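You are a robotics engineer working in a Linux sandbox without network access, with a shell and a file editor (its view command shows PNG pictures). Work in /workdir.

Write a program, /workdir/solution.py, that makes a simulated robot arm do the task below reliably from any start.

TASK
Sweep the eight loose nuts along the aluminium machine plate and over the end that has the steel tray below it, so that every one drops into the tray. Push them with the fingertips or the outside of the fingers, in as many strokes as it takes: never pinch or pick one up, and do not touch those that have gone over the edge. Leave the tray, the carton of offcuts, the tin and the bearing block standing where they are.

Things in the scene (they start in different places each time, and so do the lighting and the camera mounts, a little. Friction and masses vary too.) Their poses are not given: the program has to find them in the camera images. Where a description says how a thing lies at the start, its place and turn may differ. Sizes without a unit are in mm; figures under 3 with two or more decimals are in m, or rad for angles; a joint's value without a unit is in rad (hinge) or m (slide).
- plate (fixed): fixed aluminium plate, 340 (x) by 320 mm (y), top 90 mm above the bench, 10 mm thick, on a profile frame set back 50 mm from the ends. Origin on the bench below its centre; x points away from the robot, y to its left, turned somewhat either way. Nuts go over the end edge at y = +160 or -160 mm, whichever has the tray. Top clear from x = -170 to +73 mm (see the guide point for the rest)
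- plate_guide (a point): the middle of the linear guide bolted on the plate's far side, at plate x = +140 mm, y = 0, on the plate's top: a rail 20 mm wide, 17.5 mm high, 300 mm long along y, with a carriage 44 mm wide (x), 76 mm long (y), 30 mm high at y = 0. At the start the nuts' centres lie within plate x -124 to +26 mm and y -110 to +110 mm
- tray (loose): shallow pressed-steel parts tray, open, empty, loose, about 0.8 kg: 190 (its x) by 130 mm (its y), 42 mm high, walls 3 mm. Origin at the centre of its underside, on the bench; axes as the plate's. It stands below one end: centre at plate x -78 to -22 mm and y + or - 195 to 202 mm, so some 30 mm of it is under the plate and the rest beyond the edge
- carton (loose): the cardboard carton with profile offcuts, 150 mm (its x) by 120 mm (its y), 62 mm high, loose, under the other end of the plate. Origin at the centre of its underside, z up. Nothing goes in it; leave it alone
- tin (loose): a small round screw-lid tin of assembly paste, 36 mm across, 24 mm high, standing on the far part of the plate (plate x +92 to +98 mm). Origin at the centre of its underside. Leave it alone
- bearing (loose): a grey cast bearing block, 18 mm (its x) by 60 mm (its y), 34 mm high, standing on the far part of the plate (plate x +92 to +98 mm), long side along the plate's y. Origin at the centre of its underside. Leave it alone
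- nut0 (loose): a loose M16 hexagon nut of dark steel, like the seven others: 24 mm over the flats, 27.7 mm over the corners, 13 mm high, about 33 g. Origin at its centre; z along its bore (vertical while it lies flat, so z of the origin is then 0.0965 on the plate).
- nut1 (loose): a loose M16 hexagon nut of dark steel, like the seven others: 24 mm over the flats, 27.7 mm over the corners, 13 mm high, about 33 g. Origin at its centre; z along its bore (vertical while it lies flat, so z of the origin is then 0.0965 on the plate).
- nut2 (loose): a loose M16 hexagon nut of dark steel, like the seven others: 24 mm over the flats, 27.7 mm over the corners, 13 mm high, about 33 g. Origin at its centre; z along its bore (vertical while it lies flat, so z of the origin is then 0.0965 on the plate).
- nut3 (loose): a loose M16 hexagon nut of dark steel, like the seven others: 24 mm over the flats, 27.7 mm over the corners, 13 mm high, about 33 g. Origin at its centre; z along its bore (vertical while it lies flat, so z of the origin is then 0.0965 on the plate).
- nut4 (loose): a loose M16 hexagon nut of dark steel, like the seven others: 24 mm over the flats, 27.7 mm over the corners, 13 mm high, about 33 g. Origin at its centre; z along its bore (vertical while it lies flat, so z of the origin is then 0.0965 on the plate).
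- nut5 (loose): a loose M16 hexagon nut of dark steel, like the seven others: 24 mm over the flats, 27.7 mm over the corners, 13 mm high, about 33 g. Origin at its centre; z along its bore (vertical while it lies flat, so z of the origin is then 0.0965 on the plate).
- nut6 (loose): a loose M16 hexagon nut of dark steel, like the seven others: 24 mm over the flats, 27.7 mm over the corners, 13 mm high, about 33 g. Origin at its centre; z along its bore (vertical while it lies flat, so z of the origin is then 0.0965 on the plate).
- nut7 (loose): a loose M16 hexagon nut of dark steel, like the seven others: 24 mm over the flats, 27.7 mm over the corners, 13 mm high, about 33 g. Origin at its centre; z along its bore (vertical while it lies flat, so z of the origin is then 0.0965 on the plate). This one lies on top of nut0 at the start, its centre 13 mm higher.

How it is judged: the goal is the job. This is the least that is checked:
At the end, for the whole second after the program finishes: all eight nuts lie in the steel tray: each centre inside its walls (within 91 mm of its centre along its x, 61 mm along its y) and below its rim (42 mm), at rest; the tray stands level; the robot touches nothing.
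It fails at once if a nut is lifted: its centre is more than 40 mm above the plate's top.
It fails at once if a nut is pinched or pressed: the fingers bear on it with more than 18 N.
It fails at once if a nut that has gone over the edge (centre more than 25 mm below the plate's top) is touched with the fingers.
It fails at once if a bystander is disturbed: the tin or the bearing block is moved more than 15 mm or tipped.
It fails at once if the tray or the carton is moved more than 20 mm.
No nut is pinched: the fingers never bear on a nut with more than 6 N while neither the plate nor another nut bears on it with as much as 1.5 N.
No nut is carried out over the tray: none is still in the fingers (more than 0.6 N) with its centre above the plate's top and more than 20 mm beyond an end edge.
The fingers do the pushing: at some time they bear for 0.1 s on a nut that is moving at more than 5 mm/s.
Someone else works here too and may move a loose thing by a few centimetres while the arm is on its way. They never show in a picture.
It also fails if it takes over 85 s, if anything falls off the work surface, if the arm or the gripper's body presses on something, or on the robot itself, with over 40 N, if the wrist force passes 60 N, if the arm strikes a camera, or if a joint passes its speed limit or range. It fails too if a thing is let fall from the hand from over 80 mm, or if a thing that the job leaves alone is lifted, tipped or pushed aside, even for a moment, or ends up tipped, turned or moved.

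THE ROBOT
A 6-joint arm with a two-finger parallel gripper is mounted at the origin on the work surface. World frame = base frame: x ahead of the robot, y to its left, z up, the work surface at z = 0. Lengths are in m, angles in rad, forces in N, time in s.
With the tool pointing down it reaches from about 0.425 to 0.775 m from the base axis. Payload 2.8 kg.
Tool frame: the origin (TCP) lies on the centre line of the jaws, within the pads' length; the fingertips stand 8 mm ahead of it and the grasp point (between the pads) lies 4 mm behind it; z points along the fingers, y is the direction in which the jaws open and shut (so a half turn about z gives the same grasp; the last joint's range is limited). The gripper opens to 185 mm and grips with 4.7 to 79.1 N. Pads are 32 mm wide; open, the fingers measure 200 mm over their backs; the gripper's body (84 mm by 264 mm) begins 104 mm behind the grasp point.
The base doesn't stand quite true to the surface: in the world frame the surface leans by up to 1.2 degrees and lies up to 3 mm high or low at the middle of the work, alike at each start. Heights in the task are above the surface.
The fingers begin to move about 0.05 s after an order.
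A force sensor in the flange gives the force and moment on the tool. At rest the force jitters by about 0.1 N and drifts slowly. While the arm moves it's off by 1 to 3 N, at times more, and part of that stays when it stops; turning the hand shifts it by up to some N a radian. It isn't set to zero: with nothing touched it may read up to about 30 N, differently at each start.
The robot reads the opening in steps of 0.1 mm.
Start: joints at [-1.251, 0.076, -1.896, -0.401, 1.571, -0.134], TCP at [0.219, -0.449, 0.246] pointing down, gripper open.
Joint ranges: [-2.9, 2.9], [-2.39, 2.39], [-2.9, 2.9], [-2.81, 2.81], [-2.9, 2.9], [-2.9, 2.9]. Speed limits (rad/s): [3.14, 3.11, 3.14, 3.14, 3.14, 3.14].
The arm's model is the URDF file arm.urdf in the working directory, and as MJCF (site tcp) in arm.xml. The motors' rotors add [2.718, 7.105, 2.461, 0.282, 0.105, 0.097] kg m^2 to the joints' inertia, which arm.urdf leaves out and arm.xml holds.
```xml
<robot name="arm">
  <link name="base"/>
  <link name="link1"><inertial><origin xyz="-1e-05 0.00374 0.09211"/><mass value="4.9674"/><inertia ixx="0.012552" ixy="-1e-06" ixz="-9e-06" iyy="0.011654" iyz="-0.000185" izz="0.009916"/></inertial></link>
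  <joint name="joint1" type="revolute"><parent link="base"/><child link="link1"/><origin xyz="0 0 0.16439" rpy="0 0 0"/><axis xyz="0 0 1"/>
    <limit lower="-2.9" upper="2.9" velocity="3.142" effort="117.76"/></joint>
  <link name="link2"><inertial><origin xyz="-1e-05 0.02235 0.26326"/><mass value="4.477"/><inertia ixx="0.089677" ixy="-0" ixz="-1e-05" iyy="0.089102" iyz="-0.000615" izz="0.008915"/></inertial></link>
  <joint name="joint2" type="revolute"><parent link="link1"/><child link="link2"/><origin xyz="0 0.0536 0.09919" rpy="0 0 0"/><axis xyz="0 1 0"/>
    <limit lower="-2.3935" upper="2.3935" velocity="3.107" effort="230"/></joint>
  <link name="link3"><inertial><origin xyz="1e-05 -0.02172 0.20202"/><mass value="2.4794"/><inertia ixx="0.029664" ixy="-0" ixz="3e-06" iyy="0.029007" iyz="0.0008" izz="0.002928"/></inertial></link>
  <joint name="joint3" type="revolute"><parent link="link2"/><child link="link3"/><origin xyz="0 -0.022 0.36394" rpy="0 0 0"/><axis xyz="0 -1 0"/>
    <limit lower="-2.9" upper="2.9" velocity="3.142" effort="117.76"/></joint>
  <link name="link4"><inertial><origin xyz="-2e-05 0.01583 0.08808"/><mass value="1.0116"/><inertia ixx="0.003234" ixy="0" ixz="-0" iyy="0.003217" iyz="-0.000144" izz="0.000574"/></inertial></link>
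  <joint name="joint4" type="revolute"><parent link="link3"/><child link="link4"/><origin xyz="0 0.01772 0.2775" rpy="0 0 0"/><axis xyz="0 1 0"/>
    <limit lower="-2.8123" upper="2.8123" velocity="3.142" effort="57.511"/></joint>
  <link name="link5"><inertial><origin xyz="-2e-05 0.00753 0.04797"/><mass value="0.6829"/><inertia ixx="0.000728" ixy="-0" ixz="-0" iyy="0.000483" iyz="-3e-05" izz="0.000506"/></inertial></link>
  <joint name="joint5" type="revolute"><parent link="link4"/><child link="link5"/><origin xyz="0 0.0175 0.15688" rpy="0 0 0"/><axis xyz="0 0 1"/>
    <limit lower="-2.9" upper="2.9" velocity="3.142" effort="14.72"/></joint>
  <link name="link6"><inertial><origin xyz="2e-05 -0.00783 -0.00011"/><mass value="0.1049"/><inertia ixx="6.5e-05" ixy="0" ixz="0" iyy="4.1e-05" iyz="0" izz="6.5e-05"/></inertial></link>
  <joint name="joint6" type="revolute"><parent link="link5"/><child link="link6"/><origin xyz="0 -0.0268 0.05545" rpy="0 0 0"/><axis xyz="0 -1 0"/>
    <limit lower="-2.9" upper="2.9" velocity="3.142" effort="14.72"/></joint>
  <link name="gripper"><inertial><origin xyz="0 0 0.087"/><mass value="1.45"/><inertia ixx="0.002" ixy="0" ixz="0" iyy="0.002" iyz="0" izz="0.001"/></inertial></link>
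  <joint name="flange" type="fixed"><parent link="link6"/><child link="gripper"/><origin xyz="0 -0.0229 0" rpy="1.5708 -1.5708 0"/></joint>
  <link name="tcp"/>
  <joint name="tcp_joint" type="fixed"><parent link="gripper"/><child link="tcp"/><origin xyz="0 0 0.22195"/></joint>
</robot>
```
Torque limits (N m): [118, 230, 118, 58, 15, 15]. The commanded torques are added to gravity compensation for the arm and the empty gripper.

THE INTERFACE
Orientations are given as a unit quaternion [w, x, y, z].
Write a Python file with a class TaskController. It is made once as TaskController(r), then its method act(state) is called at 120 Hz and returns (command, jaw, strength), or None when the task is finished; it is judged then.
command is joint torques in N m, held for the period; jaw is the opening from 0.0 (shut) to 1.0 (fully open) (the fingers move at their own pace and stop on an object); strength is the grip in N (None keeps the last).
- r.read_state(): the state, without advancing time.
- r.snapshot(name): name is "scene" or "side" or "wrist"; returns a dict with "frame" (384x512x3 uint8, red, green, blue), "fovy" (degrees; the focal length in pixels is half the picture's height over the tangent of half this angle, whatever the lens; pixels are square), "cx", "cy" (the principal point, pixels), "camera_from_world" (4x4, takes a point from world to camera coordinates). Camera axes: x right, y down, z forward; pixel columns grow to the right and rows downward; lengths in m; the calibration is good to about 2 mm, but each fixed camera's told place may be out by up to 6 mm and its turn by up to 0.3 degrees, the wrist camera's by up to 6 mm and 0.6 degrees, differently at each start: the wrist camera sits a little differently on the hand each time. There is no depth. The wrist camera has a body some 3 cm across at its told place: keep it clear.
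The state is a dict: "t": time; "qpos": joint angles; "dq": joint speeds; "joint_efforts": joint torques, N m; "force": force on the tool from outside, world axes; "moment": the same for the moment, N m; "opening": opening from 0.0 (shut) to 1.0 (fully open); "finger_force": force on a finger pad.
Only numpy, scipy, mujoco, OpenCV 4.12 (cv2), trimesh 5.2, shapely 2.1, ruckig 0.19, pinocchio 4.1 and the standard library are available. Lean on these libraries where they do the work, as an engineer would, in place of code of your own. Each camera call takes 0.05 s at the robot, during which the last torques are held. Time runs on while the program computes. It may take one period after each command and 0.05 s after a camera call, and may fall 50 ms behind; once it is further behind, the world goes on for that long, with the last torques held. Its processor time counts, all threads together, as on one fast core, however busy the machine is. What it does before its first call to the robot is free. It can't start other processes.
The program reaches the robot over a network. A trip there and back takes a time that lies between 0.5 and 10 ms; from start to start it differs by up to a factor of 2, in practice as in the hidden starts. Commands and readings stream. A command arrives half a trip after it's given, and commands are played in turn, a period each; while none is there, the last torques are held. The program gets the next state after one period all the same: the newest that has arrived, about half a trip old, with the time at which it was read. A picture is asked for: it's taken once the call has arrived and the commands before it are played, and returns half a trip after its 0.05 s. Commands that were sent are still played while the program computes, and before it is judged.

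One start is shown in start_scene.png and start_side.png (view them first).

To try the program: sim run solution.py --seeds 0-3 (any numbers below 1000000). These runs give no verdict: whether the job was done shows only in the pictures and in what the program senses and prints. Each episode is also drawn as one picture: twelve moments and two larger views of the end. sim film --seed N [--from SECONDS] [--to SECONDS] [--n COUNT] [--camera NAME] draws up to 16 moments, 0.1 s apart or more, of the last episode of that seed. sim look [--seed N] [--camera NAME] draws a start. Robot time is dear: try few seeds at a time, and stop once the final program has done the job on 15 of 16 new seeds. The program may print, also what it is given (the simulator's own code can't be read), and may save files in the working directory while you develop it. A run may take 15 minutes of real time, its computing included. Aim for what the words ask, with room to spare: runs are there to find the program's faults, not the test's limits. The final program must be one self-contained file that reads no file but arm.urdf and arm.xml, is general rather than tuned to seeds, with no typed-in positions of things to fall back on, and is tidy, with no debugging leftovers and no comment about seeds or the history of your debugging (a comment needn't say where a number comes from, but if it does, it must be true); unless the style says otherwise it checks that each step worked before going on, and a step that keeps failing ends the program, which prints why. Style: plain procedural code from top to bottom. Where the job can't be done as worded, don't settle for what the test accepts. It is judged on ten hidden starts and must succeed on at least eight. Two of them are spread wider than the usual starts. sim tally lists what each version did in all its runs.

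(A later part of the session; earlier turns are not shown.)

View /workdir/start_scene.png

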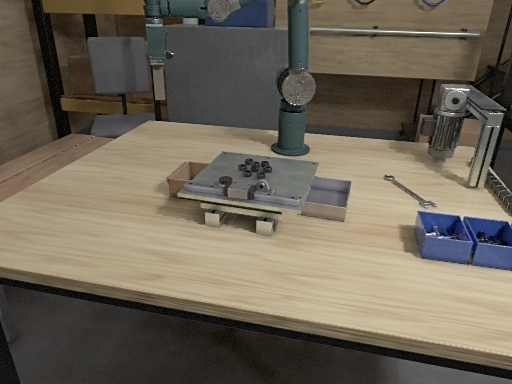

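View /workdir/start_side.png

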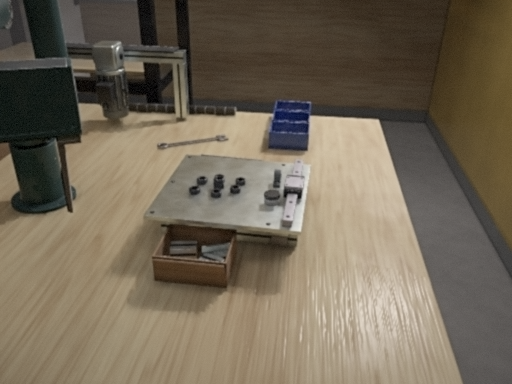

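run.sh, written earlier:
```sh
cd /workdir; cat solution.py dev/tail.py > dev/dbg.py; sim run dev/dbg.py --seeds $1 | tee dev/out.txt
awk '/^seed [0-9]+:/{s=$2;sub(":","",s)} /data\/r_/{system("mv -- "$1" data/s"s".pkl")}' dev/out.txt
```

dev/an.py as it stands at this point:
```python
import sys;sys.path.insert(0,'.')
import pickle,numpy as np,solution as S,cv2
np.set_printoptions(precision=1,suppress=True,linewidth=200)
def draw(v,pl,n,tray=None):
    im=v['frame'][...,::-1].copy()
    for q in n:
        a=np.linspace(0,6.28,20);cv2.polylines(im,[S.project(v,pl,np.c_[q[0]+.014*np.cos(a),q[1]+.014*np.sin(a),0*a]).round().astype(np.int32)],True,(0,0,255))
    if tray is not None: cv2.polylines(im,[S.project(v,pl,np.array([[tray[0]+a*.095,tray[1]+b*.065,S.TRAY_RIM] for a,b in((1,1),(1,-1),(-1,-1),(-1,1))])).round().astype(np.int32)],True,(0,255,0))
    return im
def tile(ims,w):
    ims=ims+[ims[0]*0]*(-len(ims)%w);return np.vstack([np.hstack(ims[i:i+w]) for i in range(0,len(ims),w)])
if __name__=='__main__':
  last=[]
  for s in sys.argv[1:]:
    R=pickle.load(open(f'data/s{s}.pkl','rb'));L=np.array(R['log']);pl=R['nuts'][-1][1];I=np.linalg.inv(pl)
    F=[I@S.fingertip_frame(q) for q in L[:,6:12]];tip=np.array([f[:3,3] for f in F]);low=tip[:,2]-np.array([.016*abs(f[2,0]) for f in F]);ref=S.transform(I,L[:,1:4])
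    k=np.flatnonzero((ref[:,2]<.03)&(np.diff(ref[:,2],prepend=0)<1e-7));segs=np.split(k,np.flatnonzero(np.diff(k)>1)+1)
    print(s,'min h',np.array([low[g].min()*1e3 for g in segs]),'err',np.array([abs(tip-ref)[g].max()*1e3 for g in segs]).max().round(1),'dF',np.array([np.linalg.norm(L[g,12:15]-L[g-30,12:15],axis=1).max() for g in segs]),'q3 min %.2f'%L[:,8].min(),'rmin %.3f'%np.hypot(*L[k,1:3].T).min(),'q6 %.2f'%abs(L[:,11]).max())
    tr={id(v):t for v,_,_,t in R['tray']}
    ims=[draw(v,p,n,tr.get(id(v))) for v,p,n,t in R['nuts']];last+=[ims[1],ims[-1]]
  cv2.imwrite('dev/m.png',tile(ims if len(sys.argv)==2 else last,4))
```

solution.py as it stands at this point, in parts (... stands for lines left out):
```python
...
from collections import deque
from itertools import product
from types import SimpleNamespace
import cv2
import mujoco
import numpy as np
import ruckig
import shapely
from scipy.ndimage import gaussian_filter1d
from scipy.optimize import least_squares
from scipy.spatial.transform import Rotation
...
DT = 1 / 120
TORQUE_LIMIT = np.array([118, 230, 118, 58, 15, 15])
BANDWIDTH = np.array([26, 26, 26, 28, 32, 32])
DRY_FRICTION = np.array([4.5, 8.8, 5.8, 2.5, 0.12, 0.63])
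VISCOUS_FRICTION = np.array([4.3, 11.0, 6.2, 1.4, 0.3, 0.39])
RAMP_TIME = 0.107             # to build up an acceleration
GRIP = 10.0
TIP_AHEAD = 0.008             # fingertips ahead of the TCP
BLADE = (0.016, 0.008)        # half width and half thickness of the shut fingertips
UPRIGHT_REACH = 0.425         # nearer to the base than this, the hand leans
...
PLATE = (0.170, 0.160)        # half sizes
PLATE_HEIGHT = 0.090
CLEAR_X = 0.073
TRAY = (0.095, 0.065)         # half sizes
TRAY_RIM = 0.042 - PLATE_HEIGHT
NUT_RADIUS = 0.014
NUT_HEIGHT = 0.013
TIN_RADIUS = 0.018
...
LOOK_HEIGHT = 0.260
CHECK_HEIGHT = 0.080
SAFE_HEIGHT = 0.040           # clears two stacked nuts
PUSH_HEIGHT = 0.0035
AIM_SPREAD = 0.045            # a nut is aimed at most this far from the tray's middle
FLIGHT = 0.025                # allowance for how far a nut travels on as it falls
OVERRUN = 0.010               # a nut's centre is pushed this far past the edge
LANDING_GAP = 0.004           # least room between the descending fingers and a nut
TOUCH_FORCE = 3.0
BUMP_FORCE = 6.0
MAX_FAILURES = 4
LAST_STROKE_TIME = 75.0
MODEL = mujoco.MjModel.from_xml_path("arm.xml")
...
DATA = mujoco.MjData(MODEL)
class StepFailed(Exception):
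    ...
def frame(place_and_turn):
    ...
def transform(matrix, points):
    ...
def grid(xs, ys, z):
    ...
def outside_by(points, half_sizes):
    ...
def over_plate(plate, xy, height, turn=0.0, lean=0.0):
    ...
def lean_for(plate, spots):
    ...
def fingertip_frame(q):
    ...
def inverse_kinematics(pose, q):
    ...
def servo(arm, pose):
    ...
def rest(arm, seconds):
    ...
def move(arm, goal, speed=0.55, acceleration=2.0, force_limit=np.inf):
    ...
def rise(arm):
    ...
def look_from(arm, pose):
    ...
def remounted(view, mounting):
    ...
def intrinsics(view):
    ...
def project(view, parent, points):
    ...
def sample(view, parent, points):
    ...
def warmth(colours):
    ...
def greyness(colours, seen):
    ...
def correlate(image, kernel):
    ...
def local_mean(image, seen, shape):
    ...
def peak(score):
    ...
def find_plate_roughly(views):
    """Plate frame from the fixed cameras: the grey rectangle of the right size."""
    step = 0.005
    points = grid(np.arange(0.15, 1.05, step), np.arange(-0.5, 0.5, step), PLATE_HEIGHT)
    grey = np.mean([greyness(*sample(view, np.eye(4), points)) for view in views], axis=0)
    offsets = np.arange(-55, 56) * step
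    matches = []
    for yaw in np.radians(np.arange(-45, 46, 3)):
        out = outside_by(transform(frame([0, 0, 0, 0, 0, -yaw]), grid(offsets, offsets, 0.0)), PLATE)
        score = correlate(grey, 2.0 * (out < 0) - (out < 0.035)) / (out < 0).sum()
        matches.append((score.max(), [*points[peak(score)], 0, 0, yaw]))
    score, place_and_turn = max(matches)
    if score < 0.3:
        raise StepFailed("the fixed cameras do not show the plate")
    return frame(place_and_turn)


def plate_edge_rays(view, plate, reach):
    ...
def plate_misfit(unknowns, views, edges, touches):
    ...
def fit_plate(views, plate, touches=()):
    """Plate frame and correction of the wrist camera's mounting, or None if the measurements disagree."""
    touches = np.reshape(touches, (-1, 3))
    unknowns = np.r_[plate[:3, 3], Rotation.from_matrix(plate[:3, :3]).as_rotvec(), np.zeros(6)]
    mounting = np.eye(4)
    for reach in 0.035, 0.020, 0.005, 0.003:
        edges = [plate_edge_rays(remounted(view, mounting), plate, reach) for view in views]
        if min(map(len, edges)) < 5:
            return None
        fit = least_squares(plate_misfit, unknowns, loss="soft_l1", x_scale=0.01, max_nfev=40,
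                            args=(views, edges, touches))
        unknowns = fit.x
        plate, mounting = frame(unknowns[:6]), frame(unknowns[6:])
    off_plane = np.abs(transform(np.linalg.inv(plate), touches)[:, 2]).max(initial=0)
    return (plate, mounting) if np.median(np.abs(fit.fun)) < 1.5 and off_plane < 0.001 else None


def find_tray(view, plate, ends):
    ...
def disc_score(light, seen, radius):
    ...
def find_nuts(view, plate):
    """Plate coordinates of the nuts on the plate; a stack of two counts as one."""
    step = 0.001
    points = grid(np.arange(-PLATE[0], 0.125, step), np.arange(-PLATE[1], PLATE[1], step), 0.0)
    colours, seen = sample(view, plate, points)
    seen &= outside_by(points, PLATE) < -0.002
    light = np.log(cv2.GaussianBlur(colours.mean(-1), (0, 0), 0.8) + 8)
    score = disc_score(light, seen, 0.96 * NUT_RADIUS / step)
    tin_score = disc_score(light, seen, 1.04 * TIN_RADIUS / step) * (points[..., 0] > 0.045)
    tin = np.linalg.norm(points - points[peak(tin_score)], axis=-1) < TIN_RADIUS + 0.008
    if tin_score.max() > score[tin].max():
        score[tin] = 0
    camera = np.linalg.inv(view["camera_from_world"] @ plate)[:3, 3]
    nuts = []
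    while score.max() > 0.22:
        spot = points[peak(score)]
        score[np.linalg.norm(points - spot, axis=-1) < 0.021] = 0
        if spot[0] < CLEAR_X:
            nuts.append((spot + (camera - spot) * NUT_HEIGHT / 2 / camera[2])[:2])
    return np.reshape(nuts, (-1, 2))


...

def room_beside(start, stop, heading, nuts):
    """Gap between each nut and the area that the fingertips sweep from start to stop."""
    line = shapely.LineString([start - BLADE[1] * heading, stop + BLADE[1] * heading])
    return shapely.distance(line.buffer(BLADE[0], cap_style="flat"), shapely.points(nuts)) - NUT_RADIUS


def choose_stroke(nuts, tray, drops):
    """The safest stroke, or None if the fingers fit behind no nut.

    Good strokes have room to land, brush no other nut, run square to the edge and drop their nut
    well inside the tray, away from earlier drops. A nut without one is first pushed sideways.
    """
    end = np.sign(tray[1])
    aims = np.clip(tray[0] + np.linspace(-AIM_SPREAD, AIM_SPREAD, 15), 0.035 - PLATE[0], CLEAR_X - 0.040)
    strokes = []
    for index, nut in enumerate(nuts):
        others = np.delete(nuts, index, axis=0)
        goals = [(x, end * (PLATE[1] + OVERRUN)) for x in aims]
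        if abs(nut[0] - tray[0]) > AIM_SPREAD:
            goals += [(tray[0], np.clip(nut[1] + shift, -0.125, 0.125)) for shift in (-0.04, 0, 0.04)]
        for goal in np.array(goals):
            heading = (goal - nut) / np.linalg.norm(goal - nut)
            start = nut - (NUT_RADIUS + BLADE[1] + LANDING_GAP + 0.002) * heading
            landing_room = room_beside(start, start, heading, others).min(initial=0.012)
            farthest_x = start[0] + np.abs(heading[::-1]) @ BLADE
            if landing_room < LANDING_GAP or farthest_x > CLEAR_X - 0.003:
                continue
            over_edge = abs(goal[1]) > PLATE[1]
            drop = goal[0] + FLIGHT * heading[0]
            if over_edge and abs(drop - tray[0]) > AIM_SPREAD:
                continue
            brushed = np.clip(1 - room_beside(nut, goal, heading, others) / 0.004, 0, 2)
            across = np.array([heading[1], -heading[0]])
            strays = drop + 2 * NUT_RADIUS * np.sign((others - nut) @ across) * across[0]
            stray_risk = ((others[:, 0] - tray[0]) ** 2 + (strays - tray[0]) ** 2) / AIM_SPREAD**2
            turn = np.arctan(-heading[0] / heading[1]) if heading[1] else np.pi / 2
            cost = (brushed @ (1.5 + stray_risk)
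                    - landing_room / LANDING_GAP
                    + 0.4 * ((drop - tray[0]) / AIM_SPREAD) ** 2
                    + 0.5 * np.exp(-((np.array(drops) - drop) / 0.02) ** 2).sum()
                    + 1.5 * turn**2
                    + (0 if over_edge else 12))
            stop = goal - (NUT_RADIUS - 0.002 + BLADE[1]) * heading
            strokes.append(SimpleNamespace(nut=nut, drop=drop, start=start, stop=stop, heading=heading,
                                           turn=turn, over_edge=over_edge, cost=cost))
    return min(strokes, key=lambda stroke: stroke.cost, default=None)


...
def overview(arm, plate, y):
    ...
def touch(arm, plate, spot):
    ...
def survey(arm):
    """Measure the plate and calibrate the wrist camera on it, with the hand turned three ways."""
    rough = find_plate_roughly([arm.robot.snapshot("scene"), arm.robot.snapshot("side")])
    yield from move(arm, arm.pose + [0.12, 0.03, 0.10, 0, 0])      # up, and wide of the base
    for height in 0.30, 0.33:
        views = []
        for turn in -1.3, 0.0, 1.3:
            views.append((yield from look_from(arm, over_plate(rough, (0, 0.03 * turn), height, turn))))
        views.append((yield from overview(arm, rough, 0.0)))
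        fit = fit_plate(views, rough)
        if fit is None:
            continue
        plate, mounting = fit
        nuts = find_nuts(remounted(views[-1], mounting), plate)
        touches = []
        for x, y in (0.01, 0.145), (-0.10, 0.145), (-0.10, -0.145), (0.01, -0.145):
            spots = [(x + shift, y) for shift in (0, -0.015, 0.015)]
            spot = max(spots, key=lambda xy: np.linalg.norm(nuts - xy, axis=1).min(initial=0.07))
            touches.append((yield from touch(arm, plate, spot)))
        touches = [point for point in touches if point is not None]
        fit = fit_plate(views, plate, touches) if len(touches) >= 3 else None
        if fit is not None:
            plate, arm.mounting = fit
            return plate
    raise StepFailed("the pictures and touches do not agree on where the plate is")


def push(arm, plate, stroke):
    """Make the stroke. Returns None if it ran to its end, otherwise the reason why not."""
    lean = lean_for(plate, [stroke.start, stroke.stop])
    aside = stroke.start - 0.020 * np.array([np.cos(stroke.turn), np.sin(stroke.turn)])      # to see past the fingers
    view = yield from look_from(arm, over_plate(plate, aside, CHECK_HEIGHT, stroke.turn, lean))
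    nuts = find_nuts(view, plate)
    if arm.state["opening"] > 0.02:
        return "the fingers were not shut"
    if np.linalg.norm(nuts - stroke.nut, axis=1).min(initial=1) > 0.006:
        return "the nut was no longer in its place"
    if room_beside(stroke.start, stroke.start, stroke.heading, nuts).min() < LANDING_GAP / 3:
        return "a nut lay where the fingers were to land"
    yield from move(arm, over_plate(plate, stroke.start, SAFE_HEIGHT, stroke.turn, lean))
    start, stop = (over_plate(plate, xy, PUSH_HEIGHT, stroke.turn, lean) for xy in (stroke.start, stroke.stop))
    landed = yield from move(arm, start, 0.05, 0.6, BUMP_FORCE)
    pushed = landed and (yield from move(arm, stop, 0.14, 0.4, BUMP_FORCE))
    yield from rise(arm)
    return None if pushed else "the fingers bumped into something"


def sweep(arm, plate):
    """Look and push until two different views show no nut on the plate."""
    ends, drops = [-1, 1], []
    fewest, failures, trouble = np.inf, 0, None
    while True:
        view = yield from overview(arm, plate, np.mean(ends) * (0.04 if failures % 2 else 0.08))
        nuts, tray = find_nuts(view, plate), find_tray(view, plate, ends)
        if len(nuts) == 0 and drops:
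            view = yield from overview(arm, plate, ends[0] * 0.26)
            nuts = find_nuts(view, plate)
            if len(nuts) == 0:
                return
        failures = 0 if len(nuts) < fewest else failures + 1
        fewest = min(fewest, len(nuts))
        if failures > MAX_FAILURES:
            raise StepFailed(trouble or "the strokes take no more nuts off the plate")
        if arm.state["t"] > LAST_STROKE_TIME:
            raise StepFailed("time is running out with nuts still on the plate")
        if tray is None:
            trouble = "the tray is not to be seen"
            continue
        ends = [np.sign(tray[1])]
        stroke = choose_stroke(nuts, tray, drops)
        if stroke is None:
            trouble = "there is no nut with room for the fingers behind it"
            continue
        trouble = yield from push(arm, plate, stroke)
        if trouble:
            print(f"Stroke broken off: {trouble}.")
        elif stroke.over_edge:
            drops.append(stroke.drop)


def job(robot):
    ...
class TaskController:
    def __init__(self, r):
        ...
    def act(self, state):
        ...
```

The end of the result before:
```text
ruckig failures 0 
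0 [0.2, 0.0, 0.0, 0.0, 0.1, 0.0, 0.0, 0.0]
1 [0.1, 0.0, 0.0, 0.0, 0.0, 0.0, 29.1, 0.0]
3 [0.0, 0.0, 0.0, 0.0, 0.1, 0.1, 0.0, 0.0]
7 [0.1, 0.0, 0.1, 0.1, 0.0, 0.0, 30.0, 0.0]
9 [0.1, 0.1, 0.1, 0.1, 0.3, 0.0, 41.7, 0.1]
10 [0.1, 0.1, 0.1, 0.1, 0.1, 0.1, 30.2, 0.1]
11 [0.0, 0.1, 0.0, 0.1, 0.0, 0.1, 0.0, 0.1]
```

```bash
cd /workdir; python - <<'E'
exec(open('dev/ed.py').read())
rep("""        if min(map(len, edges)) < 5:
            return None
""","")
rep("""    return (plate, mounting) if np.median(np.abs(fit.fun)) < 1.5 and off_plane < 0.001 else None
""","""    _, rays_per_side = np.unique(np.vstack(edges)[:, 3:6], axis=0, return_counts=True)
    if (rays_per_side >= 5).sum() < 4 or np.median(np.abs(fit.fun)) > 1.5 or off_plane > 0.001:
        return None
    return plate, mounting
""")
E
python - <<'E'
import pickle,numpy as np,solution as S,time
for s in 0,1,3,7,9,10,11:
    R=pickle.load(open(f'data/s{s}.pkl','rb'));ref,m=S.fit_plate(R['survey'],R['rough']);o=[]
    for k in range(8):
        f=S.fit_plate(R['survey'],ref@S.frame([.04*np.cos(k*.785),.04*np.sin(k*.785),0,0,0,.08*(-1)**(k//2)]));o.append(None if f is None else round(float(np.linalg.norm((f[0]-ref)[:2,3])*1e3),1))
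    e=np.vstack([S.plate_edge_rays(S.remounted(v,m),ref,.003) for v in R['survey']])
    print(s,o,[((S.find_plate_roughly(v)-ref)[:2,3]*1e3).round() for v in (R['fixed'],R['survey'],R['fixed']+R['survey'])],np.unique(e[:,3:6],axis=0,return_counts=True)[1])
E
```

```text
0 [0.2, 0.0, 0.0, 0.0, 0.1, 0.0, 0.0, 0.0] [array([-2., -5.]), array([-2.,  0.]), array([-2., -5.])] [38 14 25 38]
1 [0.1, 0.0, 0.0, 0.0, 0.0, 0.0, None, 0.0] [array([ 5., -0.]), array([-5., -0.]), array([ 0., -0.])] [38 29 14 37]
3 [0.0, 0.0, 0.0, 0.0, 0.1, 0.1, 0.0, 0.0] [array([10., -1.]), array([ 0., -1.]), array([ 0., -1.])] [38 26 15 37]
7 [0.1, 0.0, 0.1, 0.1, 0.0, 0.0, None, 0.0] [array([-3.,  1.]), array([-3.,  1.]), array([-3.,  1.])] [38 28 14 28]
9 [0.1, 0.1, 0.1, 0.1, 0.3, 0.0, None, 0.1] [array([-8., -1.]), array([ 2., -1.]), array([-3., -1.])] [37 24 12 24]
10 [0.1, 0.1, 0.1, 0.1, 0.1, 0.1, None, 0.1] [array([-4.,  5.]), array([-4., -0.]), array([-4.,  5.])] [38 14 29 23]
11 [0.0, 0.1, 0.0, 0.1, 0.0, 0.1, 0.0, 0.1] [array([ 1., -1.]), array([-4., -6.]), array([-4., -6.])] [38 11 28 38]
```

```bash
cd /workdir; python - <<'E'
exec(open('dev/ed.py').read())
rep("""    rough = find_plate_roughly([arm.robot.snapshot("scene"), arm.robot.snapshot("side")])
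""","""    fixed_views = [arm.robot.snapshot("scene"), arm.robot.snapshot("side")]
    rough = find_plate_roughly(fixed_views)
""")
rep("        fit = fit_plate(views, rough)\n","        rough = find_plate_roughly(fixed_views + views)\n        fit = fit_plate(views, rough)\n")
rep("Plate frame from the fixed cameras: the grey rectangle of the right size.","Level frame of the grey, plate-sized rectangle that the views agree on.")
rep("the fixed cameras do not show the plate","the cameras do not show the plate")
rep("        touches = [point for","        yield from rest(arm, 0.1)\n        touches = [point for")
E
bash dev/run.sh 10,2,4,5; python dev/an.py 10 2 4 5
```

View /workdir/dev/m.png

```text
seed 10: ran (57.33 s, 0.73 s of it while the program computed)
  peaks (forces smoothed over 0.04 s; joint_speed as a share of its limit): {'wrist_N': 7.94, 'joint_speed': 0.68}
  printed:
    plate [549.6 -44.1  84.9] [-7.2] normal [-6.2  8.3] rough err [-4.6  4.1] mount [-2.3  2.5  0.6]
    plate [549.3 -43.9  90.3] [-7.4] normal [-11.1  14.5] rough err [-4.3  3.9] mount [0.2 1.  5.8] [4.6 4.  5.6 6.2] [ 0. -0. -0.  0.]
    19.1 n=7 tray [ -44. -202.] nut [  8.1 -49.2] drop -24 turn -0.21 cost -1.1 
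    24.1 n=6 tray [ -44. -200.] nut [-32.4 -81.8] drop -87 turn -0.46 cost -1.1 
    28.9 n=5 tray [ -44. -200.] nut [-18.5  -4.9] drop -3 turn 0.08 cost -1.6 
    34.3 n=4 tray [ -44. -200.] nut [-68.8 -71. ] drop 1 turn 0.52 cost -0.0 
    39.2 n=3 tray [ -44. -200.] nut [-103.4  -26.6] drop -57 turn 0.27 cost -2.8 
    44.4 n=2 tray [ -44. -200.] nut [-66.9   1. ] drop -70 turn -0.02 cost 0.7 
    49.8 n=1 tray [ -44. -200.] nut [-35.3 -49.3] drop -38 turn -0.02 cost -2.4 moved [[-35.0, -49.0]]
    Done: no nut is left on the plate.
    data/r_0.16802.pkl plate z 90.3487726669966
seed 2: ran (47.68 s, 0.57 s of it while the program computed)
  peaks (forces smoothed over 0.04 s; joint_speed as a share of its limit): {'wrist_N': 8.86, 'joint_speed': 0.75}
  printed:
    plate [ 486.9 -138.2   87.5] [-18.2] normal [-13.4  17.1] rough err [-1.9 -1.8] mount [2.4 9.  1. ]
    plate [ 487.1 -138.3   91.1] [-18.1] normal [-12.3  14.3] rough err [-2.1 -1.7] mount [1.4 7.8 4.5] [3.8 4.2 3.1 3.3] [-0.   0.1 -0.3  0.1]
    19.5 n=7 tray [-48. 202.] nut [ 1.3 21.9] drop -78 turn 0.43 cost 3.0 
    24.9 n=5 tray [-48. 202.] nut [-23.4 -13.5] drop -22 turn -0.01 cost 0.1 moved [[-47.0, 20.0]]
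    30.2 n=4 tray [-48. 202.] nut [-65.8 -32.2] drop -10 turn -0.24 cost 7.4 moved [[-55.0, 22.0]]
    35.6 n=2 tray [-48. 202.] nut [-85.5  12.2] drop -64 turn -0.11 cost 1.1 moved [[-72.0, 61.0]]
    40.8 n=1 tray [-48. 202.] nut [-38.2 148.2] drop -45 turn 0.16 cost -2.6 moved [[-38.0, 148.0]]
    Done: no nut is left on the plate.
    data/r_0.13772.pkl plate z 91.0555028239555
seed 4: ran (52.58 s, 0.71 s of it while the program computed)
  peaks (forces smoothed over 0.04 s; joint_speed as a share of its limit): {'wrist_N': 4.89, 'joint_speed': 0.64}
  printed:
    plate [577.1 -43.5  83.4] [-9.5] normal [-12.2  11.2] rough err [-2.1 -1.5] mount [-1.7 -0.9 -0.3]
    plate [577.1 -43.5  90.7] [-9.6] normal [-11.2  14.4] rough err [-2.1 -1.5] mount [ 0.2 -2.8  6.8] [6.8 6.9 7.8 7.8] [-0.  0.  0.  0.]
    18.1 n=7 tray [-50. 204.] nut [-57.1  43.6] drop -79 turn 0.15 cost -1.4 
    23.3 n=6 tray [-50. 202.] nut [-87.6   0.3] drop -8 turn -0.39 cost -0.7 
    28.6 n=5 tray [-50. 202.] nut [-69.9 -47.1] drop -62 turn -0.03 cost 0.5 
    34.2 n=4 tray [-50. 202.] nut [-21.6 -62.8] drop -88 turn 0.25 cost 6.6 moved [[-36.0, -1.0]]
    40.2 n=3 tray [-50. 202.] nut [-38.3 130.5] drop -36 turn -0.03 cost -2.8 moved [[-2.0, -15.0], [-38.0, 130.0]]
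    44.6 n=2 tray [-50. 202.] nut [ -1.8 -14.5] drop -27 turn 0.12 cost 2.3 
    Done: no nut is left on the plate.
    data/r_0.14869.pkl plate z 90.68944821947166
seed 5: ran (54.06 s, 0.55 s of it while the program computed)
  peaks (forces smoothed over 0.04 s; joint_speed as a share of its limit): {'wrist_N': 5.0, 'joint_speed': 0.71}
  printed:
    plate [524.8  11.6  83.8] [-2.5] normal [-17.1   1.2] rough err [ 0.2 -1.6] mount [-1.5 -3.7 -1.3]
    plate [525.   12.   89.3] [-2.9] normal [-11.1  14.4] rough err [-0. -2.] mount [ 4.7 -4.3  4.1] [3.5 4.1 8.  7.4] [-0.  0. -0.  0.]
    18.9 n=7 tray [ -56. -202.] nut [-28.5  28.8] drop -31 turn -0.01 cost 9.5 
    24.6 n=5 tray [ -56. -200.] nut [  0.1 -24.5] drop -58 turn -0.33 cost -2.8 moved [[0.0, -25.0]]
    29.7 n=4 tray [ -56. -200.] nut [-83.7  27.7] drop -45 turn 0.17 cost 10.8 
    35.2 n=3 tray [ -56. -200.] nut [-46.2 -21.6] drop -73 turn -0.15 cost -2.5 moved [[-102.0, -39.0], [-92.0, -93.0], [-46.0, -22.0]]
    Stroke broken off: the nut was no longer in its place.
    37.1 n=3 tray [ -56. -200.] nut [-46.2 -22.6] drop -73 turn -0.15 cost -2.5 
    42.2 n=2 tray [ -56. -200.] nut [-103.4  -39.8] drop -93 turn 0.07 cost 1.8 
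    47.3 n=1 tray [ -56. -200.] nut [ -67.  -154.7] drop -72 turn -0.12 cost -1.9 moved [[-67.0, -155.0]]
    Done: no nut is left on the plate.
    data/r_0.16830.pkl plate z 89.26188936101799
seed 2 drawn, picture: /workdir/pics/film_24_2.png
seed 4 drawn, picture: /workdir/pics/film_24_4.png
seed 5 drawn, picture: /workdir/pics/film_24_5.png
seed 10 drawn, picture: /workdir/pics/film_24_10.png
4 run
10 min h [-0.4 -0.4 -0.4 -0.4  2.8  2.9  3.   3.4  3.3  2.9  3. ] err 0.9 dF [7.5 7.1 6.9 5.6 2.3 2.1 2.  2.7 2.5 2.9 2.6] q3 min -2.39 rmin 0.440 q6 1.32
2 min h [-0.6 -0.5 -0.3 -0.4  2.9  2.6  3.2  3.2  3.3] err 1.3 dF [6.5 7.5 7.9 6.6 2.3 2.3 2.9 3.1 1.9] q3 min -2.45 rmin 0.417 q6 1.30
4 min h [-0.4 -0.4 -0.4 -0.4  2.8  3.2  2.9  3.   3.3  2.8] err 0.9 dF [4.1 3.3 7.1 7.4 2.3 3.  2.1 2.6 2.5 2.8] q3 min -2.26 rmin 0.478 q6 1.24
5 min h [-0.4 -0.4 -0.4 -0.4  2.9  2.9  3.   2.9  3.2  3.3] err 0.9 dF [7.3 2.7 7.8 7.2 2.1 2.5 2.4 2.6 2.3 2.1] q3 min -2.44 rmin 0.419 q6 1.28
```

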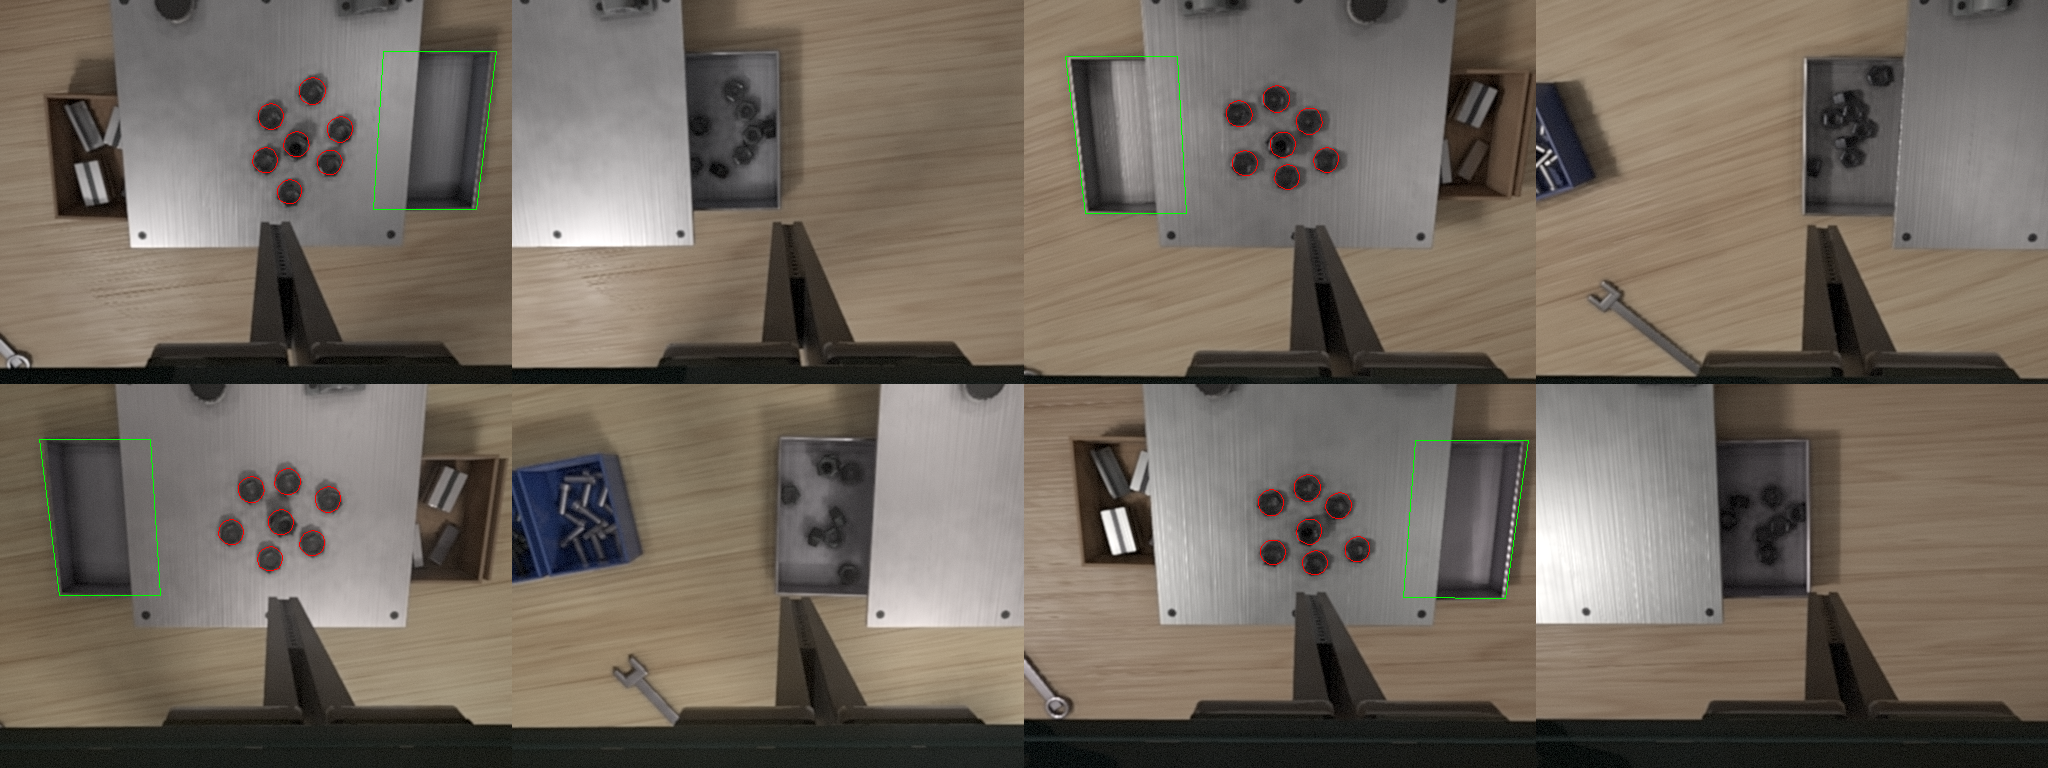

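```bash
cd /workdir; python dev/an.py 5 >/dev/null; cat > dev/marg.py <<'E'
import sys;sys.path.insert(0,'.')
import pickle,numpy as np,solution as S
np.set_printoptions(precision=2,suppress=True,linewidth=220)
pk=S.peak;sc=[]
def peak(s): 
    if s.shape[0]>280 and pk(s)[0]<243: sc.append(s.max())
    peak.last=s
    return pk(s)
S.peak=peak
for s in sys.argv[1:]:
    R=pickle.load(open(f'data/s{s}.pkl','rb'));lo={0:[],1:[]};hi={0:[],1:[]};d=[]
    for v,p,n,t in R['nuts']:
        sc.clear();n=S.find_nuts(v,p);close=v['hand'][2,3]<.25
        if len(n): lo[close].append(min(sc[-len(n):]));hi[close].append(peak.last[:243].max())
        if close:
            st=[x for x in R['strokes'] if x[3]<t][-1][2];tg=prev[np.linalg.norm(prev-st.nut,axis=1).argmin()];d.append(np.linalg.norm(n-tg,axis=1).min()*1e3)
        prev=n
    ts=[];to=[]
    for v,p,e,t in R['tray']:
        S.find_tray(v,p,[np.sign(t[1])]);ts.append(peak.last.max());to.append(S.find_tray(v,p,[-np.sign(t[1])]) is not None)
    print(s,'overview weakest %.2f clutter %.2f | close %.2f %.2f'%(min(lo[0]),max(hi[0]),min(lo[1]),max(hi[1])),'tray %.2f'%min(ts),any(to),'shift',np.array(d))
E
python dev/marg.py 0 1 2 3 4 5 7 9 10 11
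```

View /workdir/dev/m.png

```text
0 overview weakest 0.46 clutter 0.05 | close 0.32 0.10 tray 0.93 False shift [2.07 1.92 2.53 3.21 3.89 4.88]
1 overview weakest 0.34 clutter 0.10 | close 0.26 0.20 tray 0.91 False shift [0.79 4.64 2.71 1.23 2.43 2.82 1.78]
2 overview weakest 0.33 clutter 0.05 | close 0.31 0.16 tray 0.96 False shift [1.92 3.04 4.05 2.85 1.8 ]
3 overview weakest 0.42 clutter 0.05 | close 0.34 0.13 tray 0.90 False shift [0.75 1.32 2.19 1.28 0.17 2.03]
4 overview weakest 0.51 clutter 0.09 | close 0.36 0.12 tray 0.93 False shift [0.89 0.23 0.81 1.04 2.53 1.01]
5 overview weakest 0.41 clutter 0.04 | close 0.25 0.06 tray 0.94 False shift [1.16 1.7  1.25 6.36 4.79 1.14 0.68]
7 overview weakest 0.44 clutter 0.09 | close 0.26 0.11 tray 0.92 False shift [1.54 0.76 0.67 0.32 2.22 1.1 ]
9 overview weakest 0.38 clutter 0.14 | close 0.36 0.17 tray 0.87 False shift [2.42 1.77 1.71 3.18 1.84 2.53]
10 overview weakest 0.44 clutter 0.06 | close 0.34 0.20 tray 0.92 False shift [1.79 1.96 0.87 1.41 0.52 1.05 3.79]
11 overview weakest 0.37 clutter 0.08 | close 0.40 0.11 tray 0.89 False shift [1.52 1.98 2.9  3.02 3.36 2.94]
```

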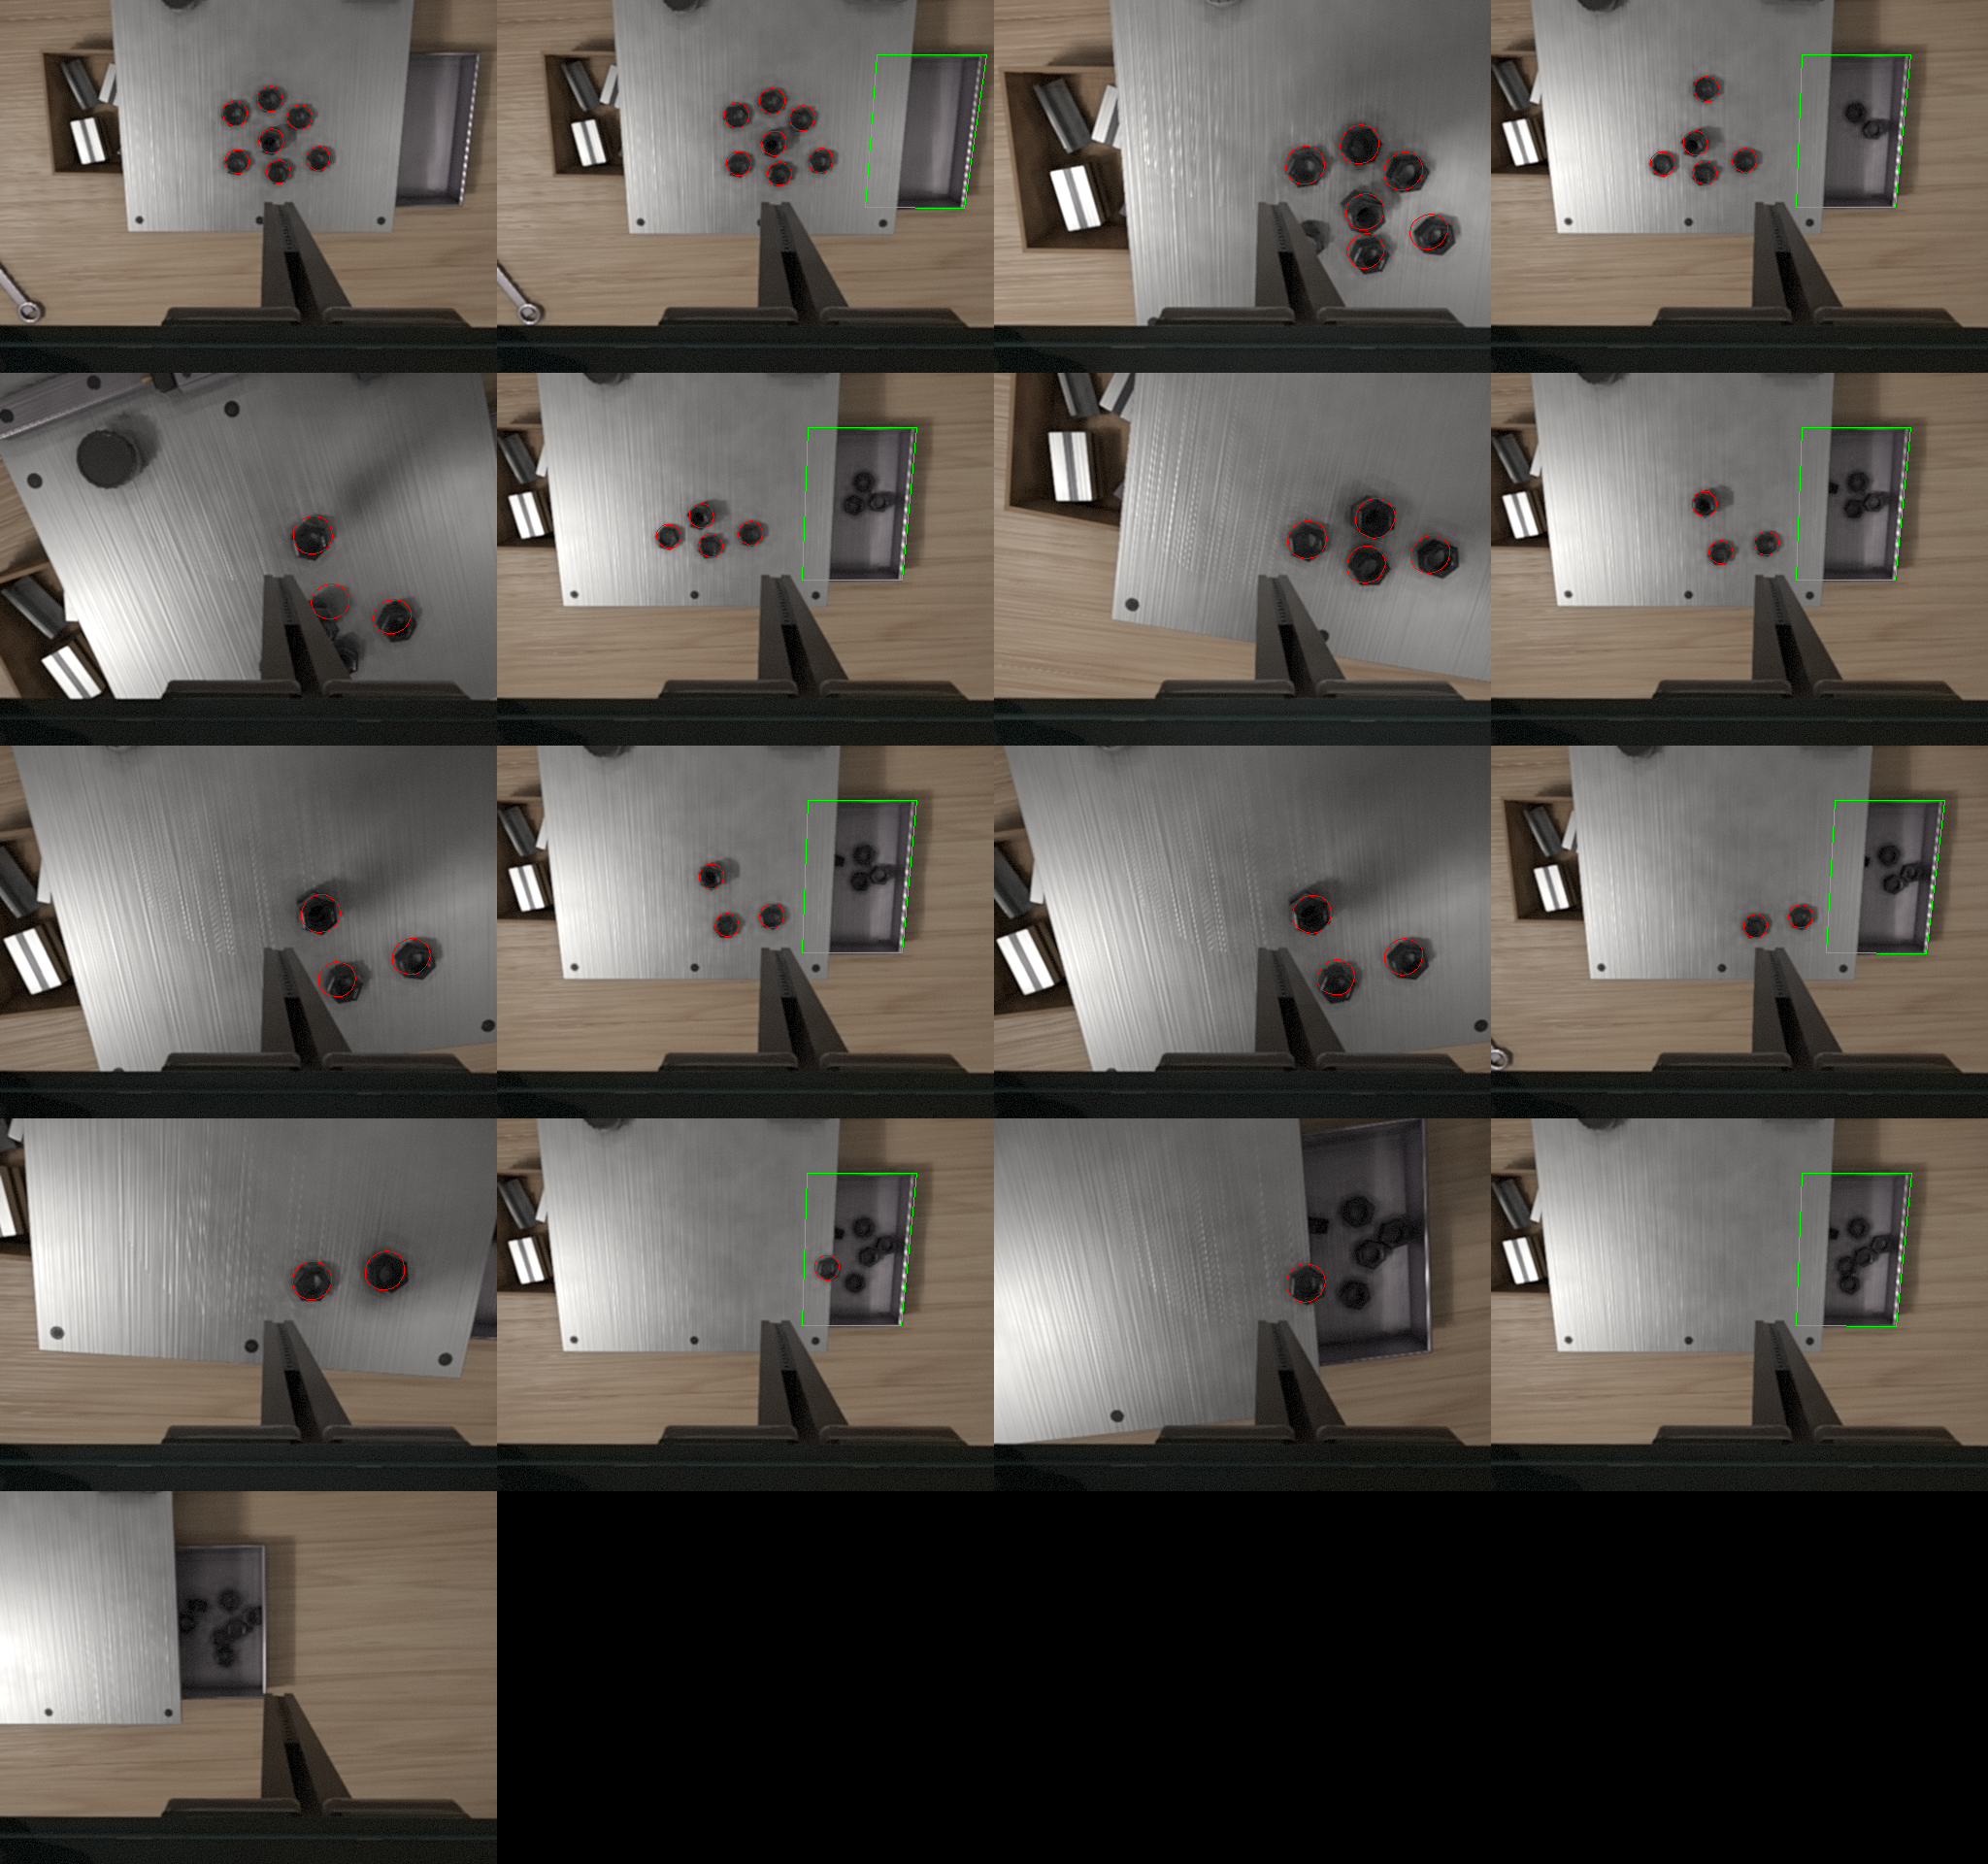

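```bash
cd /workdir; python - <<'E'
exec(open('dev/ed.py').read())
rep("        for goal in np.array(goals):\n","        for goal, standoff in product(np.array(goals), (0.012, 0.007)):\n")
rep("""            start = nut - (NUT_RADIUS + BLADE[1] + LANDING_GAP + 0.002) * heading
            landing_room = room_beside(start, start, heading, others).min(initial=0.012)
""","""            start = nut - (NUT_RADIUS + standoff + BLADE[1]) * heading
            landing_room = room_beside(start, start, heading, nuts).min()
""")
rep("def choose_stroke(nuts, tray, drops):","def choose_stroke(nuts, tray, drops, bad_starts):")
rep("                    + 1.5 * turn**2\n","                    + 1.5 * turn**2\n                    + 3 * sum(np.linalg.norm(start - bad) < 0.01 for bad in bad_starts)\n")
rep("choose_stroke(nuts, tray, drops)\n","choose_stroke(nuts, tray, drops, bad_starts)\n")
rep("ends, drops = [-1, 1], []","ends, drops, bad_starts = [-1, 1], [], []")
rep("""{trouble}.")
""","""{trouble}.")
            bad_starts.append(stroke.start)
""")
rep("min(initial=1) > 0.006","min(initial=1) > 0.008")
rep("score.max() > 0.22","score.max() > 0.2")
E
cat > dev/plansim.py <<'E'
import sys;sys.path.insert(0,'.')
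import numpy as np,mujoco,solution as S
from multiprocessing import Pool
V=' '.join(f'{.01385*np.cos(a)} {.01385*np.sin(a)} {z}' for a in np.arange(6)*np.pi/3 for z in(-.0065,.0065))
def run(seed):
    g=np.random.default_rng(seed);mu=g.uniform(.2,.6)
    m=mujoco.MjModel.from_xml_string(f'<mujoco><option timestep=".002" cone="elliptic"/><default><geom friction="{mu}" solref=".005 1"/></default><asset><mesh name="n" vertex="{V}"/></asset><worldbody><geom type="box" size=".17 .16 .005" pos="0 0 -.005"/><body mocap="true" pos="0 0 .3"><geom type="box" size=".016 .0075 .03" friction=".7"/></body>'+'<body><freejoint/><geom type="mesh" mesh="n" mass=".033"/></body>'*8+'</worldbody></mujoco>');d=mujoco.MjData(m)
    while True:
        c=np.array([g.uniform(-.085,-.015),g.uniform(-.065,.065)]);a=g.uniform(0,7)+np.arange(6)*1.047+g.uniform(-.15,.15,6);P=np.vstack([c,c+g.uniform(.036,.056,(6,1))*np.c_[np.cos(a),np.sin(a)],c])
        if P[:,0].min()>-.13 and P[:,0].max()<.032: break
    Q=d.qpos.reshape(8,7);Q[:,:2]=P;Q[:,2]=.0065;Q[7,2]=.0196;y=g.uniform(0,3,8);Q[:,3]=np.cos(y);Q[:,6]=np.sin(y)
    tray=np.array([g.uniform(-.078,-.022)+(g.uniform(-.035,.035) if seed%2 else 0),.2]);ex={};drops=[];n=0;few=99;f=mf=0
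    while len(ex)<8 and n<15:
        nuts=[]
        for i in range(8):
            if i not in ex and all(np.linalg.norm(Q[i,:2]-o)>.02 for o in nuts): nuts.append(Q[i,:2]+g.normal(0,.0012,2))
        f=0 if len(nuts)<few else f+1;few=min(few,len(nuts));mf=max(mf,f)
        s=S.choose_stroke(np.array(nuts),tray,drops,[]);n+=1
        if s is None: return seed,99,0,mf
        if s.over_edge: drops.append(s.drop)
        d.mocap_quat[0]=[np.cos(s.turn/2),0,0,np.sin(s.turn/2)];N=int(np.linalg.norm(s.stop-s.start)/.11/.002)
        for k in range(N+250):
            d.mocap_pos[0]=[*(s.start+(s.stop-s.start)*min(k/N,1)),.033+max(0,k-N)*.0003];mujoco.mj_step(m,d)
            if k%5==0:
                for i in np.flatnonzero(Q[:,2]<-.045): ex.setdefault(i,abs(Q[i,0]-tray[0]) if Q[i,1]>.15 else 1)
    return seed,n,max(ex.values()),mf
R=np.array(Pool(4).map(run,range(300)))
for k in 0,1:
    r=R[k::2];print('strokes',np.unique(r[:,1],return_counts=True),'worst offsets',np.sort(r[:,2])[-10:].round(3),'stalls',np.bincount(r[:,3].astype(int)))
E
time python dev/plansim.py
```

```text
strokes (array([3., 4., 5., 6., 7., 8.]), array([ 1,  6, 32, 57, 42, 12])) worst offsets [0.05  0.051 0.051 0.051 0.052 0.052 0.052 0.054 0.055 0.058] stalls [122  28]
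strokes (array([ 4.,  5.,  6.,  7.,  8.,  9., 10.]), array([ 3, 31, 60, 37, 14,  4,  1])) worst offsets [0.051 0.051 0.052 0.053 0.053 0.054 0.055 0.056 0.061 0.061] stalls [118  31   1]

real	0m39.583s
user	2m31.183s
sys	0m0.274s
```

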